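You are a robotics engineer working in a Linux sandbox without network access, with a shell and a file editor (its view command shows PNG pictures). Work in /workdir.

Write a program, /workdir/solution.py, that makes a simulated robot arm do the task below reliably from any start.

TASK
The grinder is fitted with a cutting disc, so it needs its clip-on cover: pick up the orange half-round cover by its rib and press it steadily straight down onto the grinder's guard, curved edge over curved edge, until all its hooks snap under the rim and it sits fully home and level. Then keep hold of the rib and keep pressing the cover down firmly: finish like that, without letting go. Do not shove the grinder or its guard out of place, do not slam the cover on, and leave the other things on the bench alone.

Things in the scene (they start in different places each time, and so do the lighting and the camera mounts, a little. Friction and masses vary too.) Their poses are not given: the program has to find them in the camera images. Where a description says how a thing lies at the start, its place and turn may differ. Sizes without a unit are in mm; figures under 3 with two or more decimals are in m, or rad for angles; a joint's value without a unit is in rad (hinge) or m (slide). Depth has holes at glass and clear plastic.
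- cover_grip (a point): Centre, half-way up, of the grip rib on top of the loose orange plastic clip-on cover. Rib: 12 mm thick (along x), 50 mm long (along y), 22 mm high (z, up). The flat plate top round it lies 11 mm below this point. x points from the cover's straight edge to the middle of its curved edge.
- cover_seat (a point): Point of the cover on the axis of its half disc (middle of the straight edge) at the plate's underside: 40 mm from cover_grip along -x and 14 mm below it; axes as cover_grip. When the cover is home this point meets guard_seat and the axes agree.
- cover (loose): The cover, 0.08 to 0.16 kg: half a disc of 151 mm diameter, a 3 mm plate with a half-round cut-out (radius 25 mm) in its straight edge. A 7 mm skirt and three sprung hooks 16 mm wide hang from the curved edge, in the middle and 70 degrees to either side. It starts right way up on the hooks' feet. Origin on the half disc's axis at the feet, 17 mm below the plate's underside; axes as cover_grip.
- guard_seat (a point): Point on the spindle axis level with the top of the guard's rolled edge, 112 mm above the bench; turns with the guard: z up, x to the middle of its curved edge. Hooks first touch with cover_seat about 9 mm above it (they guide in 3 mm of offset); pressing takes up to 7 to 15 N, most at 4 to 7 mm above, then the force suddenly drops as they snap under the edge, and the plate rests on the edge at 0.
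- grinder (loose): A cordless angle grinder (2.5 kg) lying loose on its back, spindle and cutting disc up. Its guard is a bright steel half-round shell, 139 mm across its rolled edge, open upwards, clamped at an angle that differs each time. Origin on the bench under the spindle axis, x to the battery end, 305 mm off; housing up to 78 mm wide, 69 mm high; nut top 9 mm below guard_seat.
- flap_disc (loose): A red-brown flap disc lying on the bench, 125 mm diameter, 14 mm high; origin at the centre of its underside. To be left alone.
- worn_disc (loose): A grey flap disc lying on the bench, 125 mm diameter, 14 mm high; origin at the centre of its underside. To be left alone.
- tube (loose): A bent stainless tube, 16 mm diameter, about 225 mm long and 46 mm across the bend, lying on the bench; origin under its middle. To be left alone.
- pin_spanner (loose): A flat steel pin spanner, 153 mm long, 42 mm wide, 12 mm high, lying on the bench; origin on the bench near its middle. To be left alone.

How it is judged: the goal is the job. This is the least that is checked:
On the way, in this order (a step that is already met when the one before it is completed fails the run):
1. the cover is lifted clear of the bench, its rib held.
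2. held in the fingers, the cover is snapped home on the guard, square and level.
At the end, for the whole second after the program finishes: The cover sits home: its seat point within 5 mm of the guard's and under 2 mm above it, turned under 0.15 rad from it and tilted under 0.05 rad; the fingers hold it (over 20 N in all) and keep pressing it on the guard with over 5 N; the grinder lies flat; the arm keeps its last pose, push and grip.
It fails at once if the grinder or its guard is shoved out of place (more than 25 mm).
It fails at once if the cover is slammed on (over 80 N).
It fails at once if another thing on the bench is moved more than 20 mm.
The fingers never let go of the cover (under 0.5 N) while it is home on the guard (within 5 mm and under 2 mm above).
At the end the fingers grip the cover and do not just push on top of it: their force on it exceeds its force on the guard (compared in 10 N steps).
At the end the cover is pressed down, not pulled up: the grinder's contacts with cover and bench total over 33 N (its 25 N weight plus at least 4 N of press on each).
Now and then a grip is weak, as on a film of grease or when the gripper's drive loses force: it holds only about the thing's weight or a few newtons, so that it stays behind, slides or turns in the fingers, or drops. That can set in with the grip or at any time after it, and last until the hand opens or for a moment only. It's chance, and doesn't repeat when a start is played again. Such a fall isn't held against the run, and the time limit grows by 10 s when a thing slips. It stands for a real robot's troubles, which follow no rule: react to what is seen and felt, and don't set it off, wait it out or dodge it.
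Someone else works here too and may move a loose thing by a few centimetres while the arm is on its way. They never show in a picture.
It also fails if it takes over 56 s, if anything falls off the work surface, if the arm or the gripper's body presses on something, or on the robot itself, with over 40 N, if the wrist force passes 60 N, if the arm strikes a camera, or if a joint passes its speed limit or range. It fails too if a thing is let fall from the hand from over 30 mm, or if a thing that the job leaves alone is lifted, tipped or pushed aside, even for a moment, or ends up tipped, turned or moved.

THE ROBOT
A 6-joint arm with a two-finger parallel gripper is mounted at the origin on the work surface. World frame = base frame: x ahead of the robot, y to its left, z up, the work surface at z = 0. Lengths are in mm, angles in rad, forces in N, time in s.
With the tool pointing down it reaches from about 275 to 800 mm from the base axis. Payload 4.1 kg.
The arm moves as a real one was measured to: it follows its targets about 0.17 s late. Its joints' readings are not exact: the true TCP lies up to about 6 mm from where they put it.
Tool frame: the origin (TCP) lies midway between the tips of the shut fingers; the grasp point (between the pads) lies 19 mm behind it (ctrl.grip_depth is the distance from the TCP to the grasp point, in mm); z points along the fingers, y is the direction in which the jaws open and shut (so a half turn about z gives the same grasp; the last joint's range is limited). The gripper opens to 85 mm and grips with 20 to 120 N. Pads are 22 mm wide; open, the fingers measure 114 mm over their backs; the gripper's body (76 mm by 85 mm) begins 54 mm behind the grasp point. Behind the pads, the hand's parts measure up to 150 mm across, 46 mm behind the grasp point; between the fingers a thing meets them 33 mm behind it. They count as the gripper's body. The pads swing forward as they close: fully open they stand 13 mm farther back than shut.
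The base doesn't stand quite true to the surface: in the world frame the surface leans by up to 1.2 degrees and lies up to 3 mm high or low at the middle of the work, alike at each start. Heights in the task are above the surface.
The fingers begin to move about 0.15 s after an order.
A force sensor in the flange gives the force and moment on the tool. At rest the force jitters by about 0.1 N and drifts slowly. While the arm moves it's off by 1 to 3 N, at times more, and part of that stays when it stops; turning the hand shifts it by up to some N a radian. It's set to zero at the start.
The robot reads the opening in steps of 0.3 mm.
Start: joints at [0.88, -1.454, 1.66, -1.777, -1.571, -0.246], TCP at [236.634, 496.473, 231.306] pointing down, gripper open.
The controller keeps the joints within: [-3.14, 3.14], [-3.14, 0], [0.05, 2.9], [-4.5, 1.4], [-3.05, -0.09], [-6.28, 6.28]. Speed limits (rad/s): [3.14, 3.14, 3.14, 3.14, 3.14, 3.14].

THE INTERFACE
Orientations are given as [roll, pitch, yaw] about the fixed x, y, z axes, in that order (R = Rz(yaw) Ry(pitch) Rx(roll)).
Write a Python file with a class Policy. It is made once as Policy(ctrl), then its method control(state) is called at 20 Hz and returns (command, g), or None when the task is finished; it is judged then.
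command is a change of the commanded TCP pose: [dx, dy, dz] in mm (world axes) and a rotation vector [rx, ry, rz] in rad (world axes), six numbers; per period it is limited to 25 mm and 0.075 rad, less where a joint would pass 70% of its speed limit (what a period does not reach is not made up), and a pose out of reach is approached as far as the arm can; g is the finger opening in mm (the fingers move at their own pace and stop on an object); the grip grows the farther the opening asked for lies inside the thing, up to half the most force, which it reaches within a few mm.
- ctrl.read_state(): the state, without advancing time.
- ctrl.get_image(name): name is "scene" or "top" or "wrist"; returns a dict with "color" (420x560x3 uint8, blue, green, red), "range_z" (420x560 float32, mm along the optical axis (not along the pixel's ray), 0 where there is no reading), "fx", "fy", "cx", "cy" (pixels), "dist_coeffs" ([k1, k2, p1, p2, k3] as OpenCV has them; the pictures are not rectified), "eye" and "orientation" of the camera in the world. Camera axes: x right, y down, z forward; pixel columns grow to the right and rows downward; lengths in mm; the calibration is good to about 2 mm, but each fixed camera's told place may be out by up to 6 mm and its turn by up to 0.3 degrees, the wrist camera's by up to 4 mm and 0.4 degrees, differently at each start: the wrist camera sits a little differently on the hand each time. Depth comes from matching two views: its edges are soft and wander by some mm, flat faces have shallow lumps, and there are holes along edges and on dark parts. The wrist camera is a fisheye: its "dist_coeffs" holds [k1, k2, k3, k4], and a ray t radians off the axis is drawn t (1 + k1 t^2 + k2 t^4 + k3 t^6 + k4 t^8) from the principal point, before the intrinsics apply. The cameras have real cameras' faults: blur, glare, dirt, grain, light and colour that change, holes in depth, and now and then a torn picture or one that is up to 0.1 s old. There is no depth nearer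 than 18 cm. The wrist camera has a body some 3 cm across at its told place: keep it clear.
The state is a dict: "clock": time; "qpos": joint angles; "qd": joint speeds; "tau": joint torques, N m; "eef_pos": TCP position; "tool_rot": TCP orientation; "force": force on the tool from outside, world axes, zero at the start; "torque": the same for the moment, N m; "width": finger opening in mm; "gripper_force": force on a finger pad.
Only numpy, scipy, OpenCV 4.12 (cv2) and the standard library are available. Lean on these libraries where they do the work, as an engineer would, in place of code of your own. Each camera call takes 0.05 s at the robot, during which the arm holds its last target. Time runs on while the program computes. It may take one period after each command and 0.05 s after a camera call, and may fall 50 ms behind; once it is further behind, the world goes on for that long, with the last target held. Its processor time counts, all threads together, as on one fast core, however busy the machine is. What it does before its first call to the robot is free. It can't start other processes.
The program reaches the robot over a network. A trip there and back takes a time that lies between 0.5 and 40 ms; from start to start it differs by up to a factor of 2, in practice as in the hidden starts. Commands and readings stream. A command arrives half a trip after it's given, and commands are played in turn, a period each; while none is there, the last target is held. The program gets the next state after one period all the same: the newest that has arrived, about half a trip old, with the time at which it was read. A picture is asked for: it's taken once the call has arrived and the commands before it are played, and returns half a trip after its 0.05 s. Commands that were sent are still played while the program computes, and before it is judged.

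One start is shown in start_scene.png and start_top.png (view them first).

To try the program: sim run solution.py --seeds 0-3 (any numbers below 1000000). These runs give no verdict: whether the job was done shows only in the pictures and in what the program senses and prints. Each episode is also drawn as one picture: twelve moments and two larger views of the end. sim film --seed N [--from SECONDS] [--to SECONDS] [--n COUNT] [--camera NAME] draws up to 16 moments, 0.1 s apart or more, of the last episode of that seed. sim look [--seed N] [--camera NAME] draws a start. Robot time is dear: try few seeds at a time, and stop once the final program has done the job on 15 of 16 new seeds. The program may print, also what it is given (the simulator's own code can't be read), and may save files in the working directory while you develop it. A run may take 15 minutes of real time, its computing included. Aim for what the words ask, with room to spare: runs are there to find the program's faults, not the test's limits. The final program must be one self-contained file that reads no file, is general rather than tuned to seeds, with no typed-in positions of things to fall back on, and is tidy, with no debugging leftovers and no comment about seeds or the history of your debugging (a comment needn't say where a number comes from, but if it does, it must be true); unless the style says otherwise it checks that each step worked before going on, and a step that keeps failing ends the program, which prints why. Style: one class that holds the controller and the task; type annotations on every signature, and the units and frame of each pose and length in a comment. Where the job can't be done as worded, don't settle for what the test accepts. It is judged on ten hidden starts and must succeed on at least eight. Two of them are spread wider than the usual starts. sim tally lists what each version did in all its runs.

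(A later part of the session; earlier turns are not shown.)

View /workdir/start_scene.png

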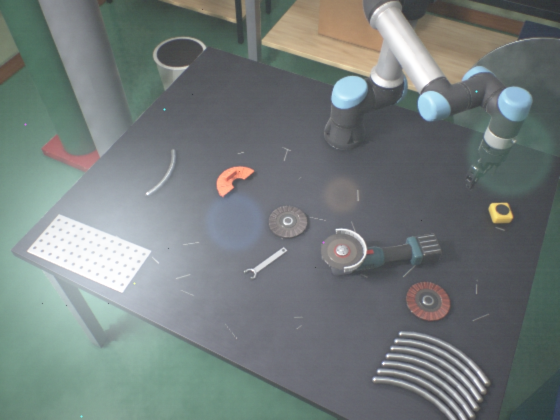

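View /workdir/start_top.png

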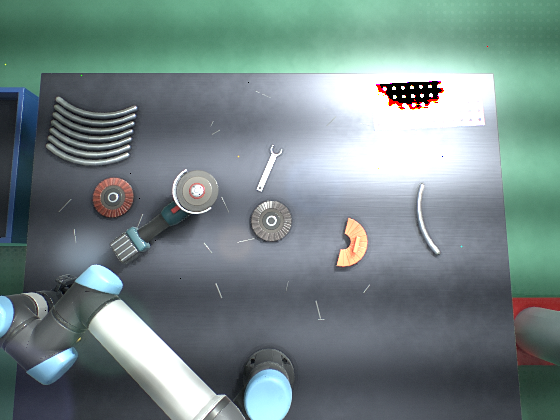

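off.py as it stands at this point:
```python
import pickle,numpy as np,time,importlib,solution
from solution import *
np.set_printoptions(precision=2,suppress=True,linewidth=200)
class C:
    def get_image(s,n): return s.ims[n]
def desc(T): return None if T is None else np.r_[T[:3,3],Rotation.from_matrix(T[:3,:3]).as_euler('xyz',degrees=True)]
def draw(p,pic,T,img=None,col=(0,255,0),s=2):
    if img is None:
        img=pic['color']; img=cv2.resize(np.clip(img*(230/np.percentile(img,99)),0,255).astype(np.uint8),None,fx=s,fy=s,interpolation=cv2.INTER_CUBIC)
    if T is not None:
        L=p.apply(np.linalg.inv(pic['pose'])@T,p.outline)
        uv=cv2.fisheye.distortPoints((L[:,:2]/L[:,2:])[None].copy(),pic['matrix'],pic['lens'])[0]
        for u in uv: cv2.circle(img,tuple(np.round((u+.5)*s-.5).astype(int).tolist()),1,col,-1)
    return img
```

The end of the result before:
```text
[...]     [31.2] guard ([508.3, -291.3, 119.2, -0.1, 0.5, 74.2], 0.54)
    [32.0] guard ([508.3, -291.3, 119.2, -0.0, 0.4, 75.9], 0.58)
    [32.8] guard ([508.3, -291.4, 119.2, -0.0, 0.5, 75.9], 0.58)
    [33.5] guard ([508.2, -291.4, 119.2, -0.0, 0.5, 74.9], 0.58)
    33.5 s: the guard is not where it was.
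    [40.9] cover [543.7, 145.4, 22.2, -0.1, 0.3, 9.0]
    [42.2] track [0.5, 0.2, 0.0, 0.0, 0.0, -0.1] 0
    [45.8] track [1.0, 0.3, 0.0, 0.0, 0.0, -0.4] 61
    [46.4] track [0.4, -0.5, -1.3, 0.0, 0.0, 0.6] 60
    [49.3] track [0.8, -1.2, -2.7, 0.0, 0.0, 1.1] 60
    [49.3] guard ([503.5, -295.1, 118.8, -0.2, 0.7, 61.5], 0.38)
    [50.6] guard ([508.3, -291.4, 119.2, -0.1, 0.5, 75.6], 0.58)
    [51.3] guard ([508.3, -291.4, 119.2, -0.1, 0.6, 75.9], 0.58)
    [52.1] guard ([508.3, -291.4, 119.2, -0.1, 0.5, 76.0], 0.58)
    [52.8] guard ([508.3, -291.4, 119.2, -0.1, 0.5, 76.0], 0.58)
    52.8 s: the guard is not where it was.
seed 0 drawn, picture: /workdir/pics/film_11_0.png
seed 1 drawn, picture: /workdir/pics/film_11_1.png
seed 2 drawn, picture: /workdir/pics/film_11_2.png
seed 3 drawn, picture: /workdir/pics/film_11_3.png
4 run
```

```bash
cd /workdir; ls data; cat >> off.py <<'E'
E
cat solution.py wrap.txt > dev.py; grep -n "def control" dev.py; sim film --seed 3 --from 11 --to 30 --camera wrist --n 16
```

```text
p0.pkl
p1.pkl
p2.pkl
p3.pkl
q0.pkl
q1.pkl
q2.pkl
56:    def control(self, state: dict[str, Any]) -> Optional[Command]:
643:    def control(s,st):
picture: /workdir/pics/part_0_3.png
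```

View /workdir/pics/part_0_3.png

```bash
cd /workdir; sed -i "s/^        r=super().control(st)/        r=super().control(st) if st['clock']<55 else None/" wrap.txt
cat > extra.txt <<'E'
    def fit_cover(s):
        yield from s.rise()
        for v in ((95,-40,110),(25,-30,53),(0,-45,60),(0,0,53),(0,0,22)):
            yield from s.move(s.guard @ s.shift(*v) @ np.linalg.inv(s.held))
            s.picture('wrist'); s.picture('wrist')
        return ''
    def keep_pressing(s):
        yield from s.wait(.1)
E
cat solution.py wrap.txt extra.txt > dev.py; sim run dev.py --seeds 0-3 | grep -E "seed|saved"
```

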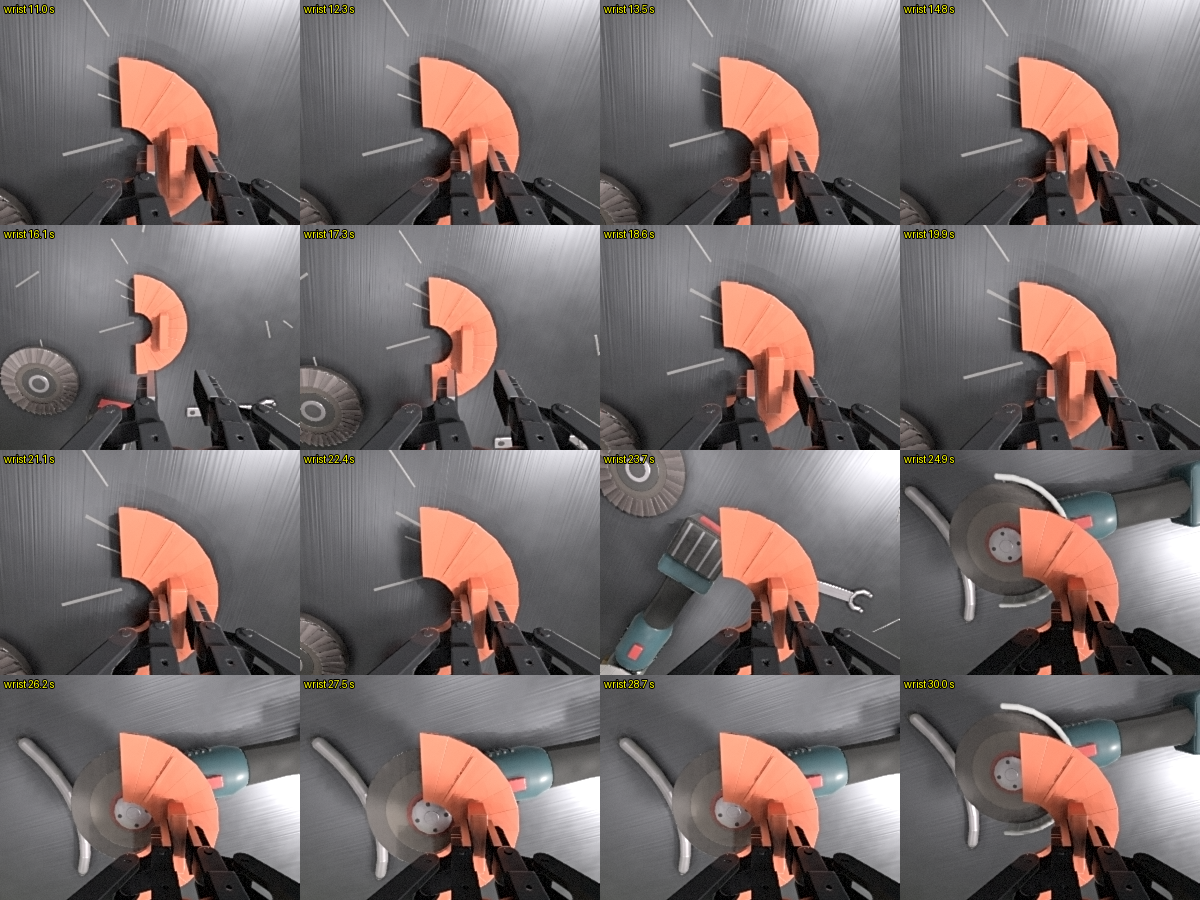

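```text
seed 0: ran (19.88 s, 0.21 s of it while the program computed)
    saved r7955_8452
seed 1: ran (20.96 s, 0.14 s of it while the program computed)
    saved r6225_9514
seed 2: ran (17.6 s, 0.14 s of it while the program computed)
    saved r7373_1210
seed 3: ran (20.41 s, 0.15 s of it while the program computed)
    saved r8676_9531
seed 0 drawn, picture: /workdir/pics/film_15_0.png
seed 1 drawn, picture: /workdir/pics/film_15_1.png
seed 2 drawn, picture: /workdir/pics/film_15_2.png
seed 3 drawn, picture: /workdir/pics/film_15_3.png
```

```bash
cd /workdir; cat >> off.py <<'E'
import glob
def load(n):
    pics,log=pickle.load(open(n,'rb')); return pics,log
def setup(r):
    c=C(); c.ims={r['name']:r['im']}; p=Policy(c)
    for k in('state','cover','guard','held','bench','target'): setattr(p,k,r[k])
    return p,p.picture(r['name'])
def pts(p,pic,img,P,col,s=2):
    L=p.apply(np.linalg.inv(pic['pose']),P)
    uv=cv2.fisheye.distortPoints((L[:,:2]/L[:,2:])[None].copy(),pic['matrix'],pic['lens'])[0]
    for u in uv: cv2.circle(img,tuple(np.round((u+.5)*s-.5).astype(int).tolist()),1,col,-1)
E
cat > t3.py <<'E'
from off import *
rows=[]
for n in ('r7955_8452','r6225_9514'):
    pics,log=load(f'data/{n}.pkl'); F=[r for r in pics if r['tag'].startswith('fit_cover')]
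    a=[];b=[]
    for r in (F[0],F[2],F[4]):
        p,pic=setup(r); H=p.height(pic['points'],p.bench_plane(pic))
        hz=cv2.applyColorMap(np.clip((np.nan_to_num(H)-75)*6,0,255).astype(np.uint8),cv2.COLORMAP_TURBO); hz[np.isnan(H)]=0
        a.append(draw(p,pic,None,s=1)); b.append(hz)
    rows+=[np.hstack(a),np.hstack(b)]
cv2.imwrite('o.png',np.vstack(rows))
E
python3 t3.py
```

View /workdir/o.png

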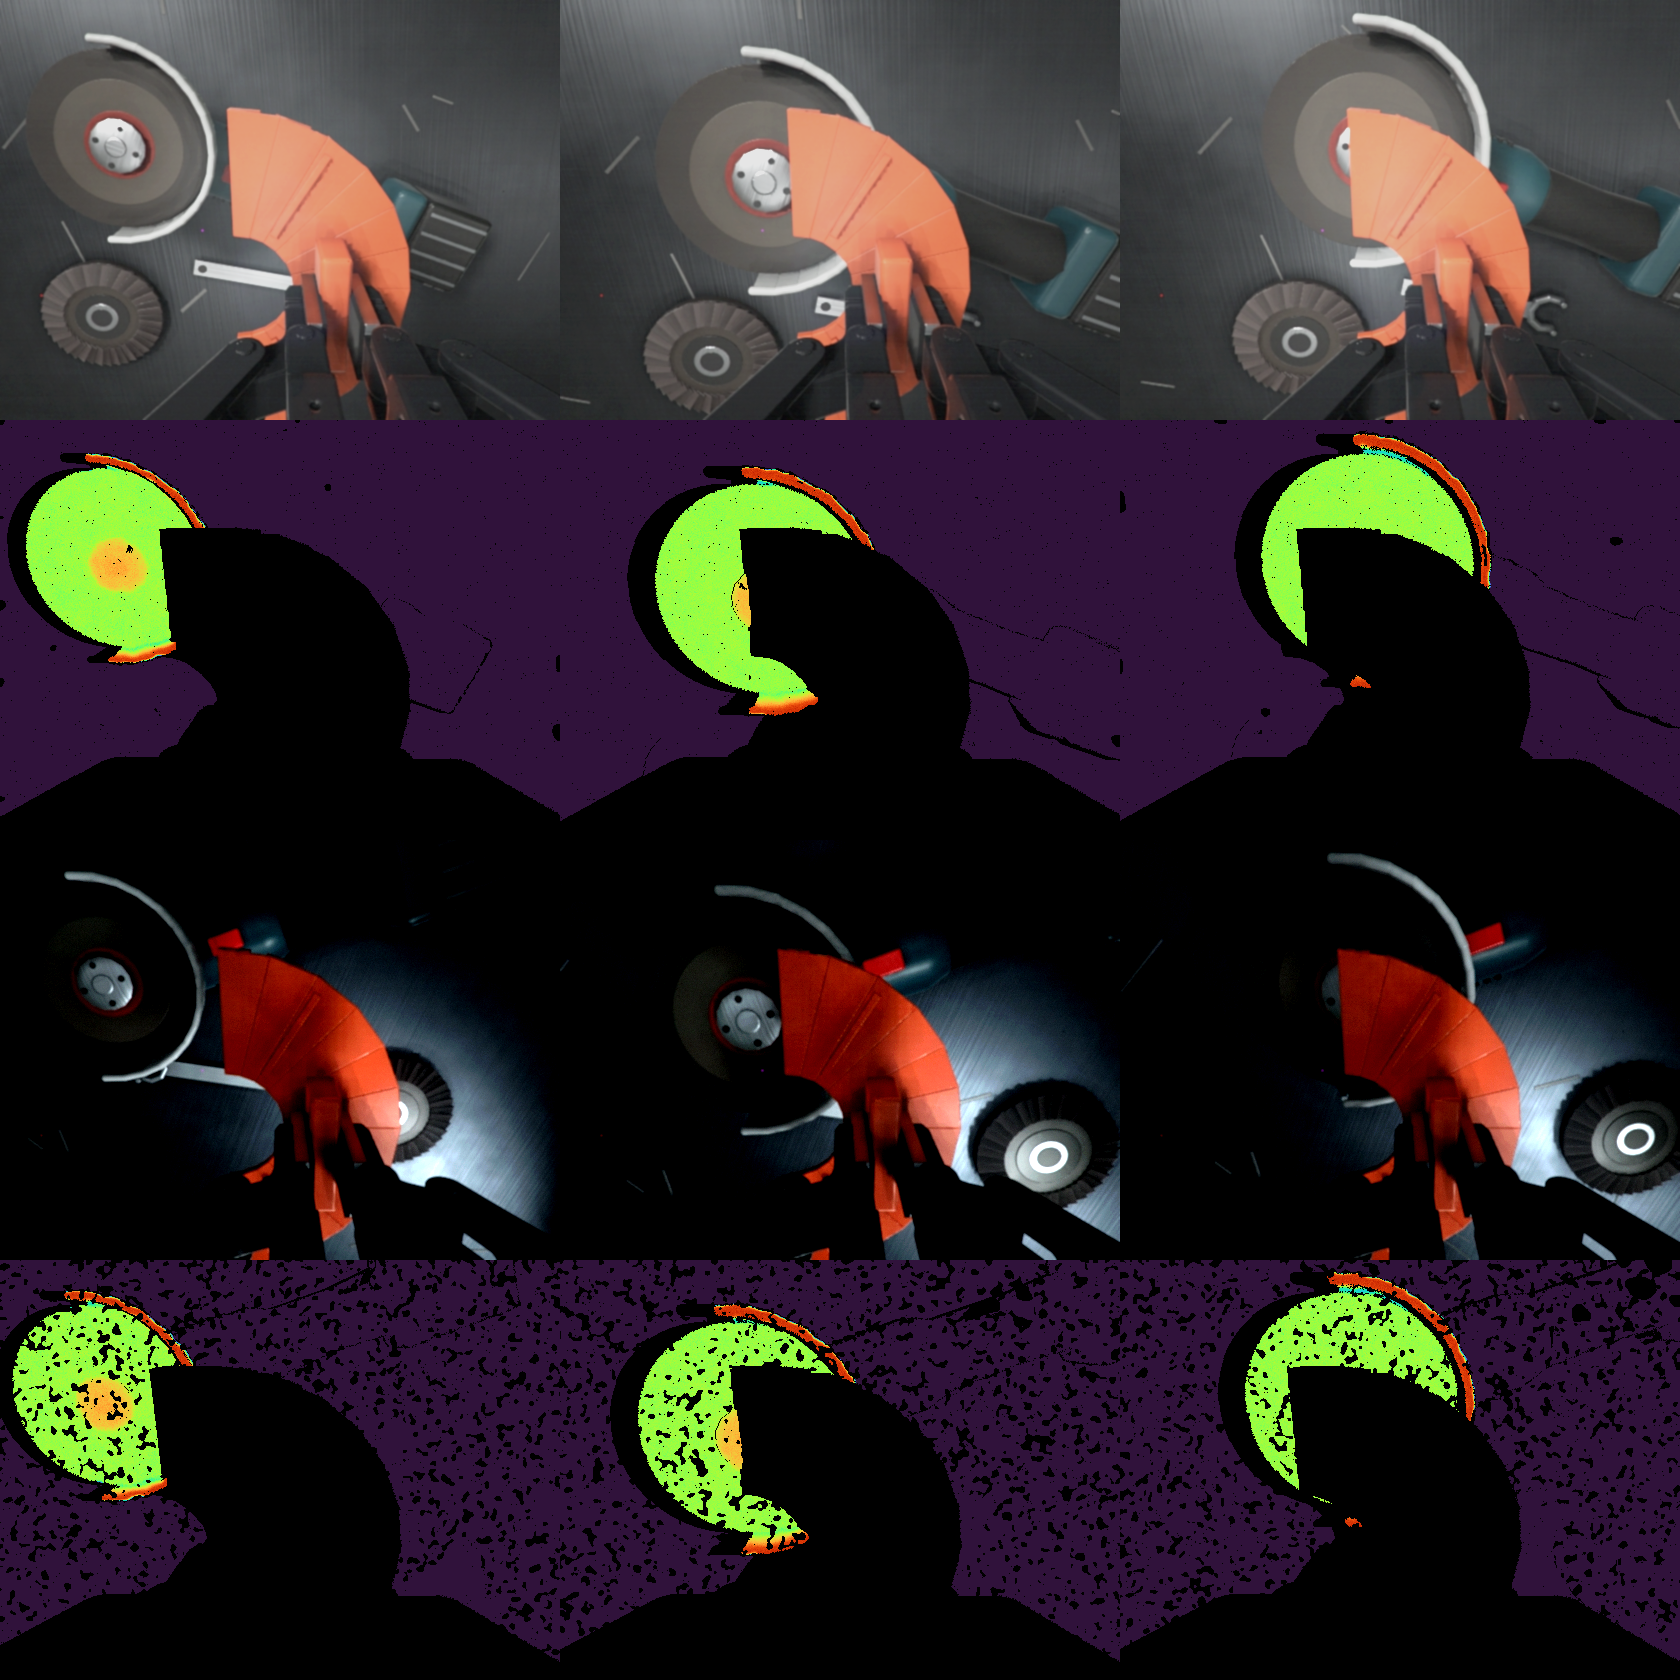

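```bash
cd /workdir; cat > t4.py <<'E'
from off import *
o=[]
for n in ('r7955_8452','r6225_9514','r7373_1210','r8676_9531'):
    pics,log=load(f'data/{n}.pkl'); 
    T=[r for r in pics if r['tag'].startswith('track_cover')][1:]+[r for r in pics if r['tag'].startswith('fit_cover')][::2]
    print(n,desc(T[-1]['held']))
    held=T[-1]['held']
    for r in T:
        p,pic=setup(r); E=p.tool()@held; U=p.track_cover(E,True); print('  ',r['tag'],round(r['state']['clock'],1),desc(np.linalg.inv(E)@U),round(p.quality,2),r['state']['width'])
    if n in('r6225_9514','r8676_9531'):
        row=[]
        for r in (T[0],T[2]):
            p,pic=setup(r); row.append(draw(p,pic,p.tool()@held,s=3)[270:1260,500:1350])
        o.append(np.hstack(row))
cv2.imwrite('o.png',np.vstack(o))
E
python3 t4.py
```

View /workdir/o.png

```text
r7955_8452 [  -0.03  -37.95    2.85 -179.97    0.     89.85]
   track_cover/track_cover 10.2 [ 0.15 -0.18 -0.5   0.    0.    0.24] 1.0 10.607999999999999
   track_cover/track_cover 10.9 [ 0.06 -0.09 -0.31  0.    0.    0.15] 1.0 10.607999999999999
   fit_cover/run 14.1 [-0.   -0.25 -0.76  0.    0.    0.21] 1.0 10.607999999999999
   fit_cover/run 15.3 [ 0.05 -0.28 -0.82 -0.    0.    0.18] 1.0 10.607999999999999
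   fit_cover/run 16.3 [ 0.01 -0.1  -0.42  0.    0.   -0.04] 0.93 10.607999999999999
   fit_cover/run 17.3 [ 0.14 -0.34 -1.01  0.    0.    0.33] 0.99 10.607999999999999
   fit_cover/run 18.3 [ 0.13 -0.23 -0.95  0.    0.    0.34] 1.0 10.607999999999999
r6225_9514 [   0.58  -42.14    3.21 -179.95   -0.02   90.51]
   track_cover/track_cover 11.3 [ 0.49 -0.72 -1.54  0.    0.    0.78] 1.0 10.607999999999999
   track_cover/track_cover 11.9 [ 0.5  -0.72 -1.53  0.    0.    0.76] 1.0 10.607999999999999
   fit_cover/run 15.2 [ 0.75 -1.12 -2.5   0.    0.    1.  ] 0.96 10.607999999999999
   fit_cover/run 16.4 [ 0.83 -1.27 -2.82  0.    0.    1.02] 0.99 10.607999999999999
   fit_cover/run 17.4 [ 0.94 -1.46 -3.17  0.    0.    1.28] 1.0 10.607999999999999
   fit_cover/run 18.4 [ 0.78 -1.29 -2.72  0.    0.    1.04] 0.96 10.607999999999999
   fit_cover/run 19.4 [ 0.83 -1.34 -2.72  0.    0.    1.04] 1.0 10.607999999999999
r7373_1210 [   0.22  -38.51    5.37 -179.96   -0.04   90.16]
   track_cover/track_cover 8.6 [ 0.11 -0.16 -0.36  0.    0.    0.17] 1.0 10.607999999999999
   track_cover/track_cover 9.2 [ 0.18 -0.1  -0.97 -0.    0.    0.11] 1.0 10.92
   fit_cover/run 11.8 [0.12 0.05 0.27 0.   0.   0.08] 1.0 10.92
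   fit_cover/run 13.0 [ 0.16 -0.13 -0.13  0.    0.    0.11] 1.0 10.92
   fit_cover/run 14.0 [ 0.16 -0.11 -0.05 -0.    0.    0.06] 1.0 10.92
   fit_cover/run 15.1 [ 0.14 -0.08 -0.1   0.    0.    0.11] 1.0 10.92
   fit_cover/run 16.0 [ 0.14 -0.09 -0.03  0.    0.    0.13] 1.0 10.92
r8676_9531 [   0.15  -39.21    2.22 -179.99   -0.08   90.22]
   track_cover/track_cover 11.2 [ 0.36 -0.43 -1.18  0.    0.    0.57] 1.0 10.607999999999999
   track_cover/track_cover 11.9 [ 0.3  -0.41 -1.1   0.    0.    0.5 ] 1.0 10.607999999999999
   fit_cover/run 14.6 [ 0.79 -1.06 -2.69  0.    0.    1.09] 1.0 10.607999999999999
   fit_cover/run 15.8 [ 0.66 -1.01 -2.35  0.    0.    0.93] 0.99 10.607999999999999
   fit_cover/run 16.8 [ 0.69 -1.01 -2.41  0.    0.    0.95] 1.0 10.607999999999999
   fit_cover/run 17.9 [ 0.75 -1.03 -2.72  0.    0.    1.12] 0.94 10.607999999999999
   fit_cover/run 18.8 [ 0.68 -0.96 -2.5   0.    0.    1.06] 0.99 10.607999999999999
```

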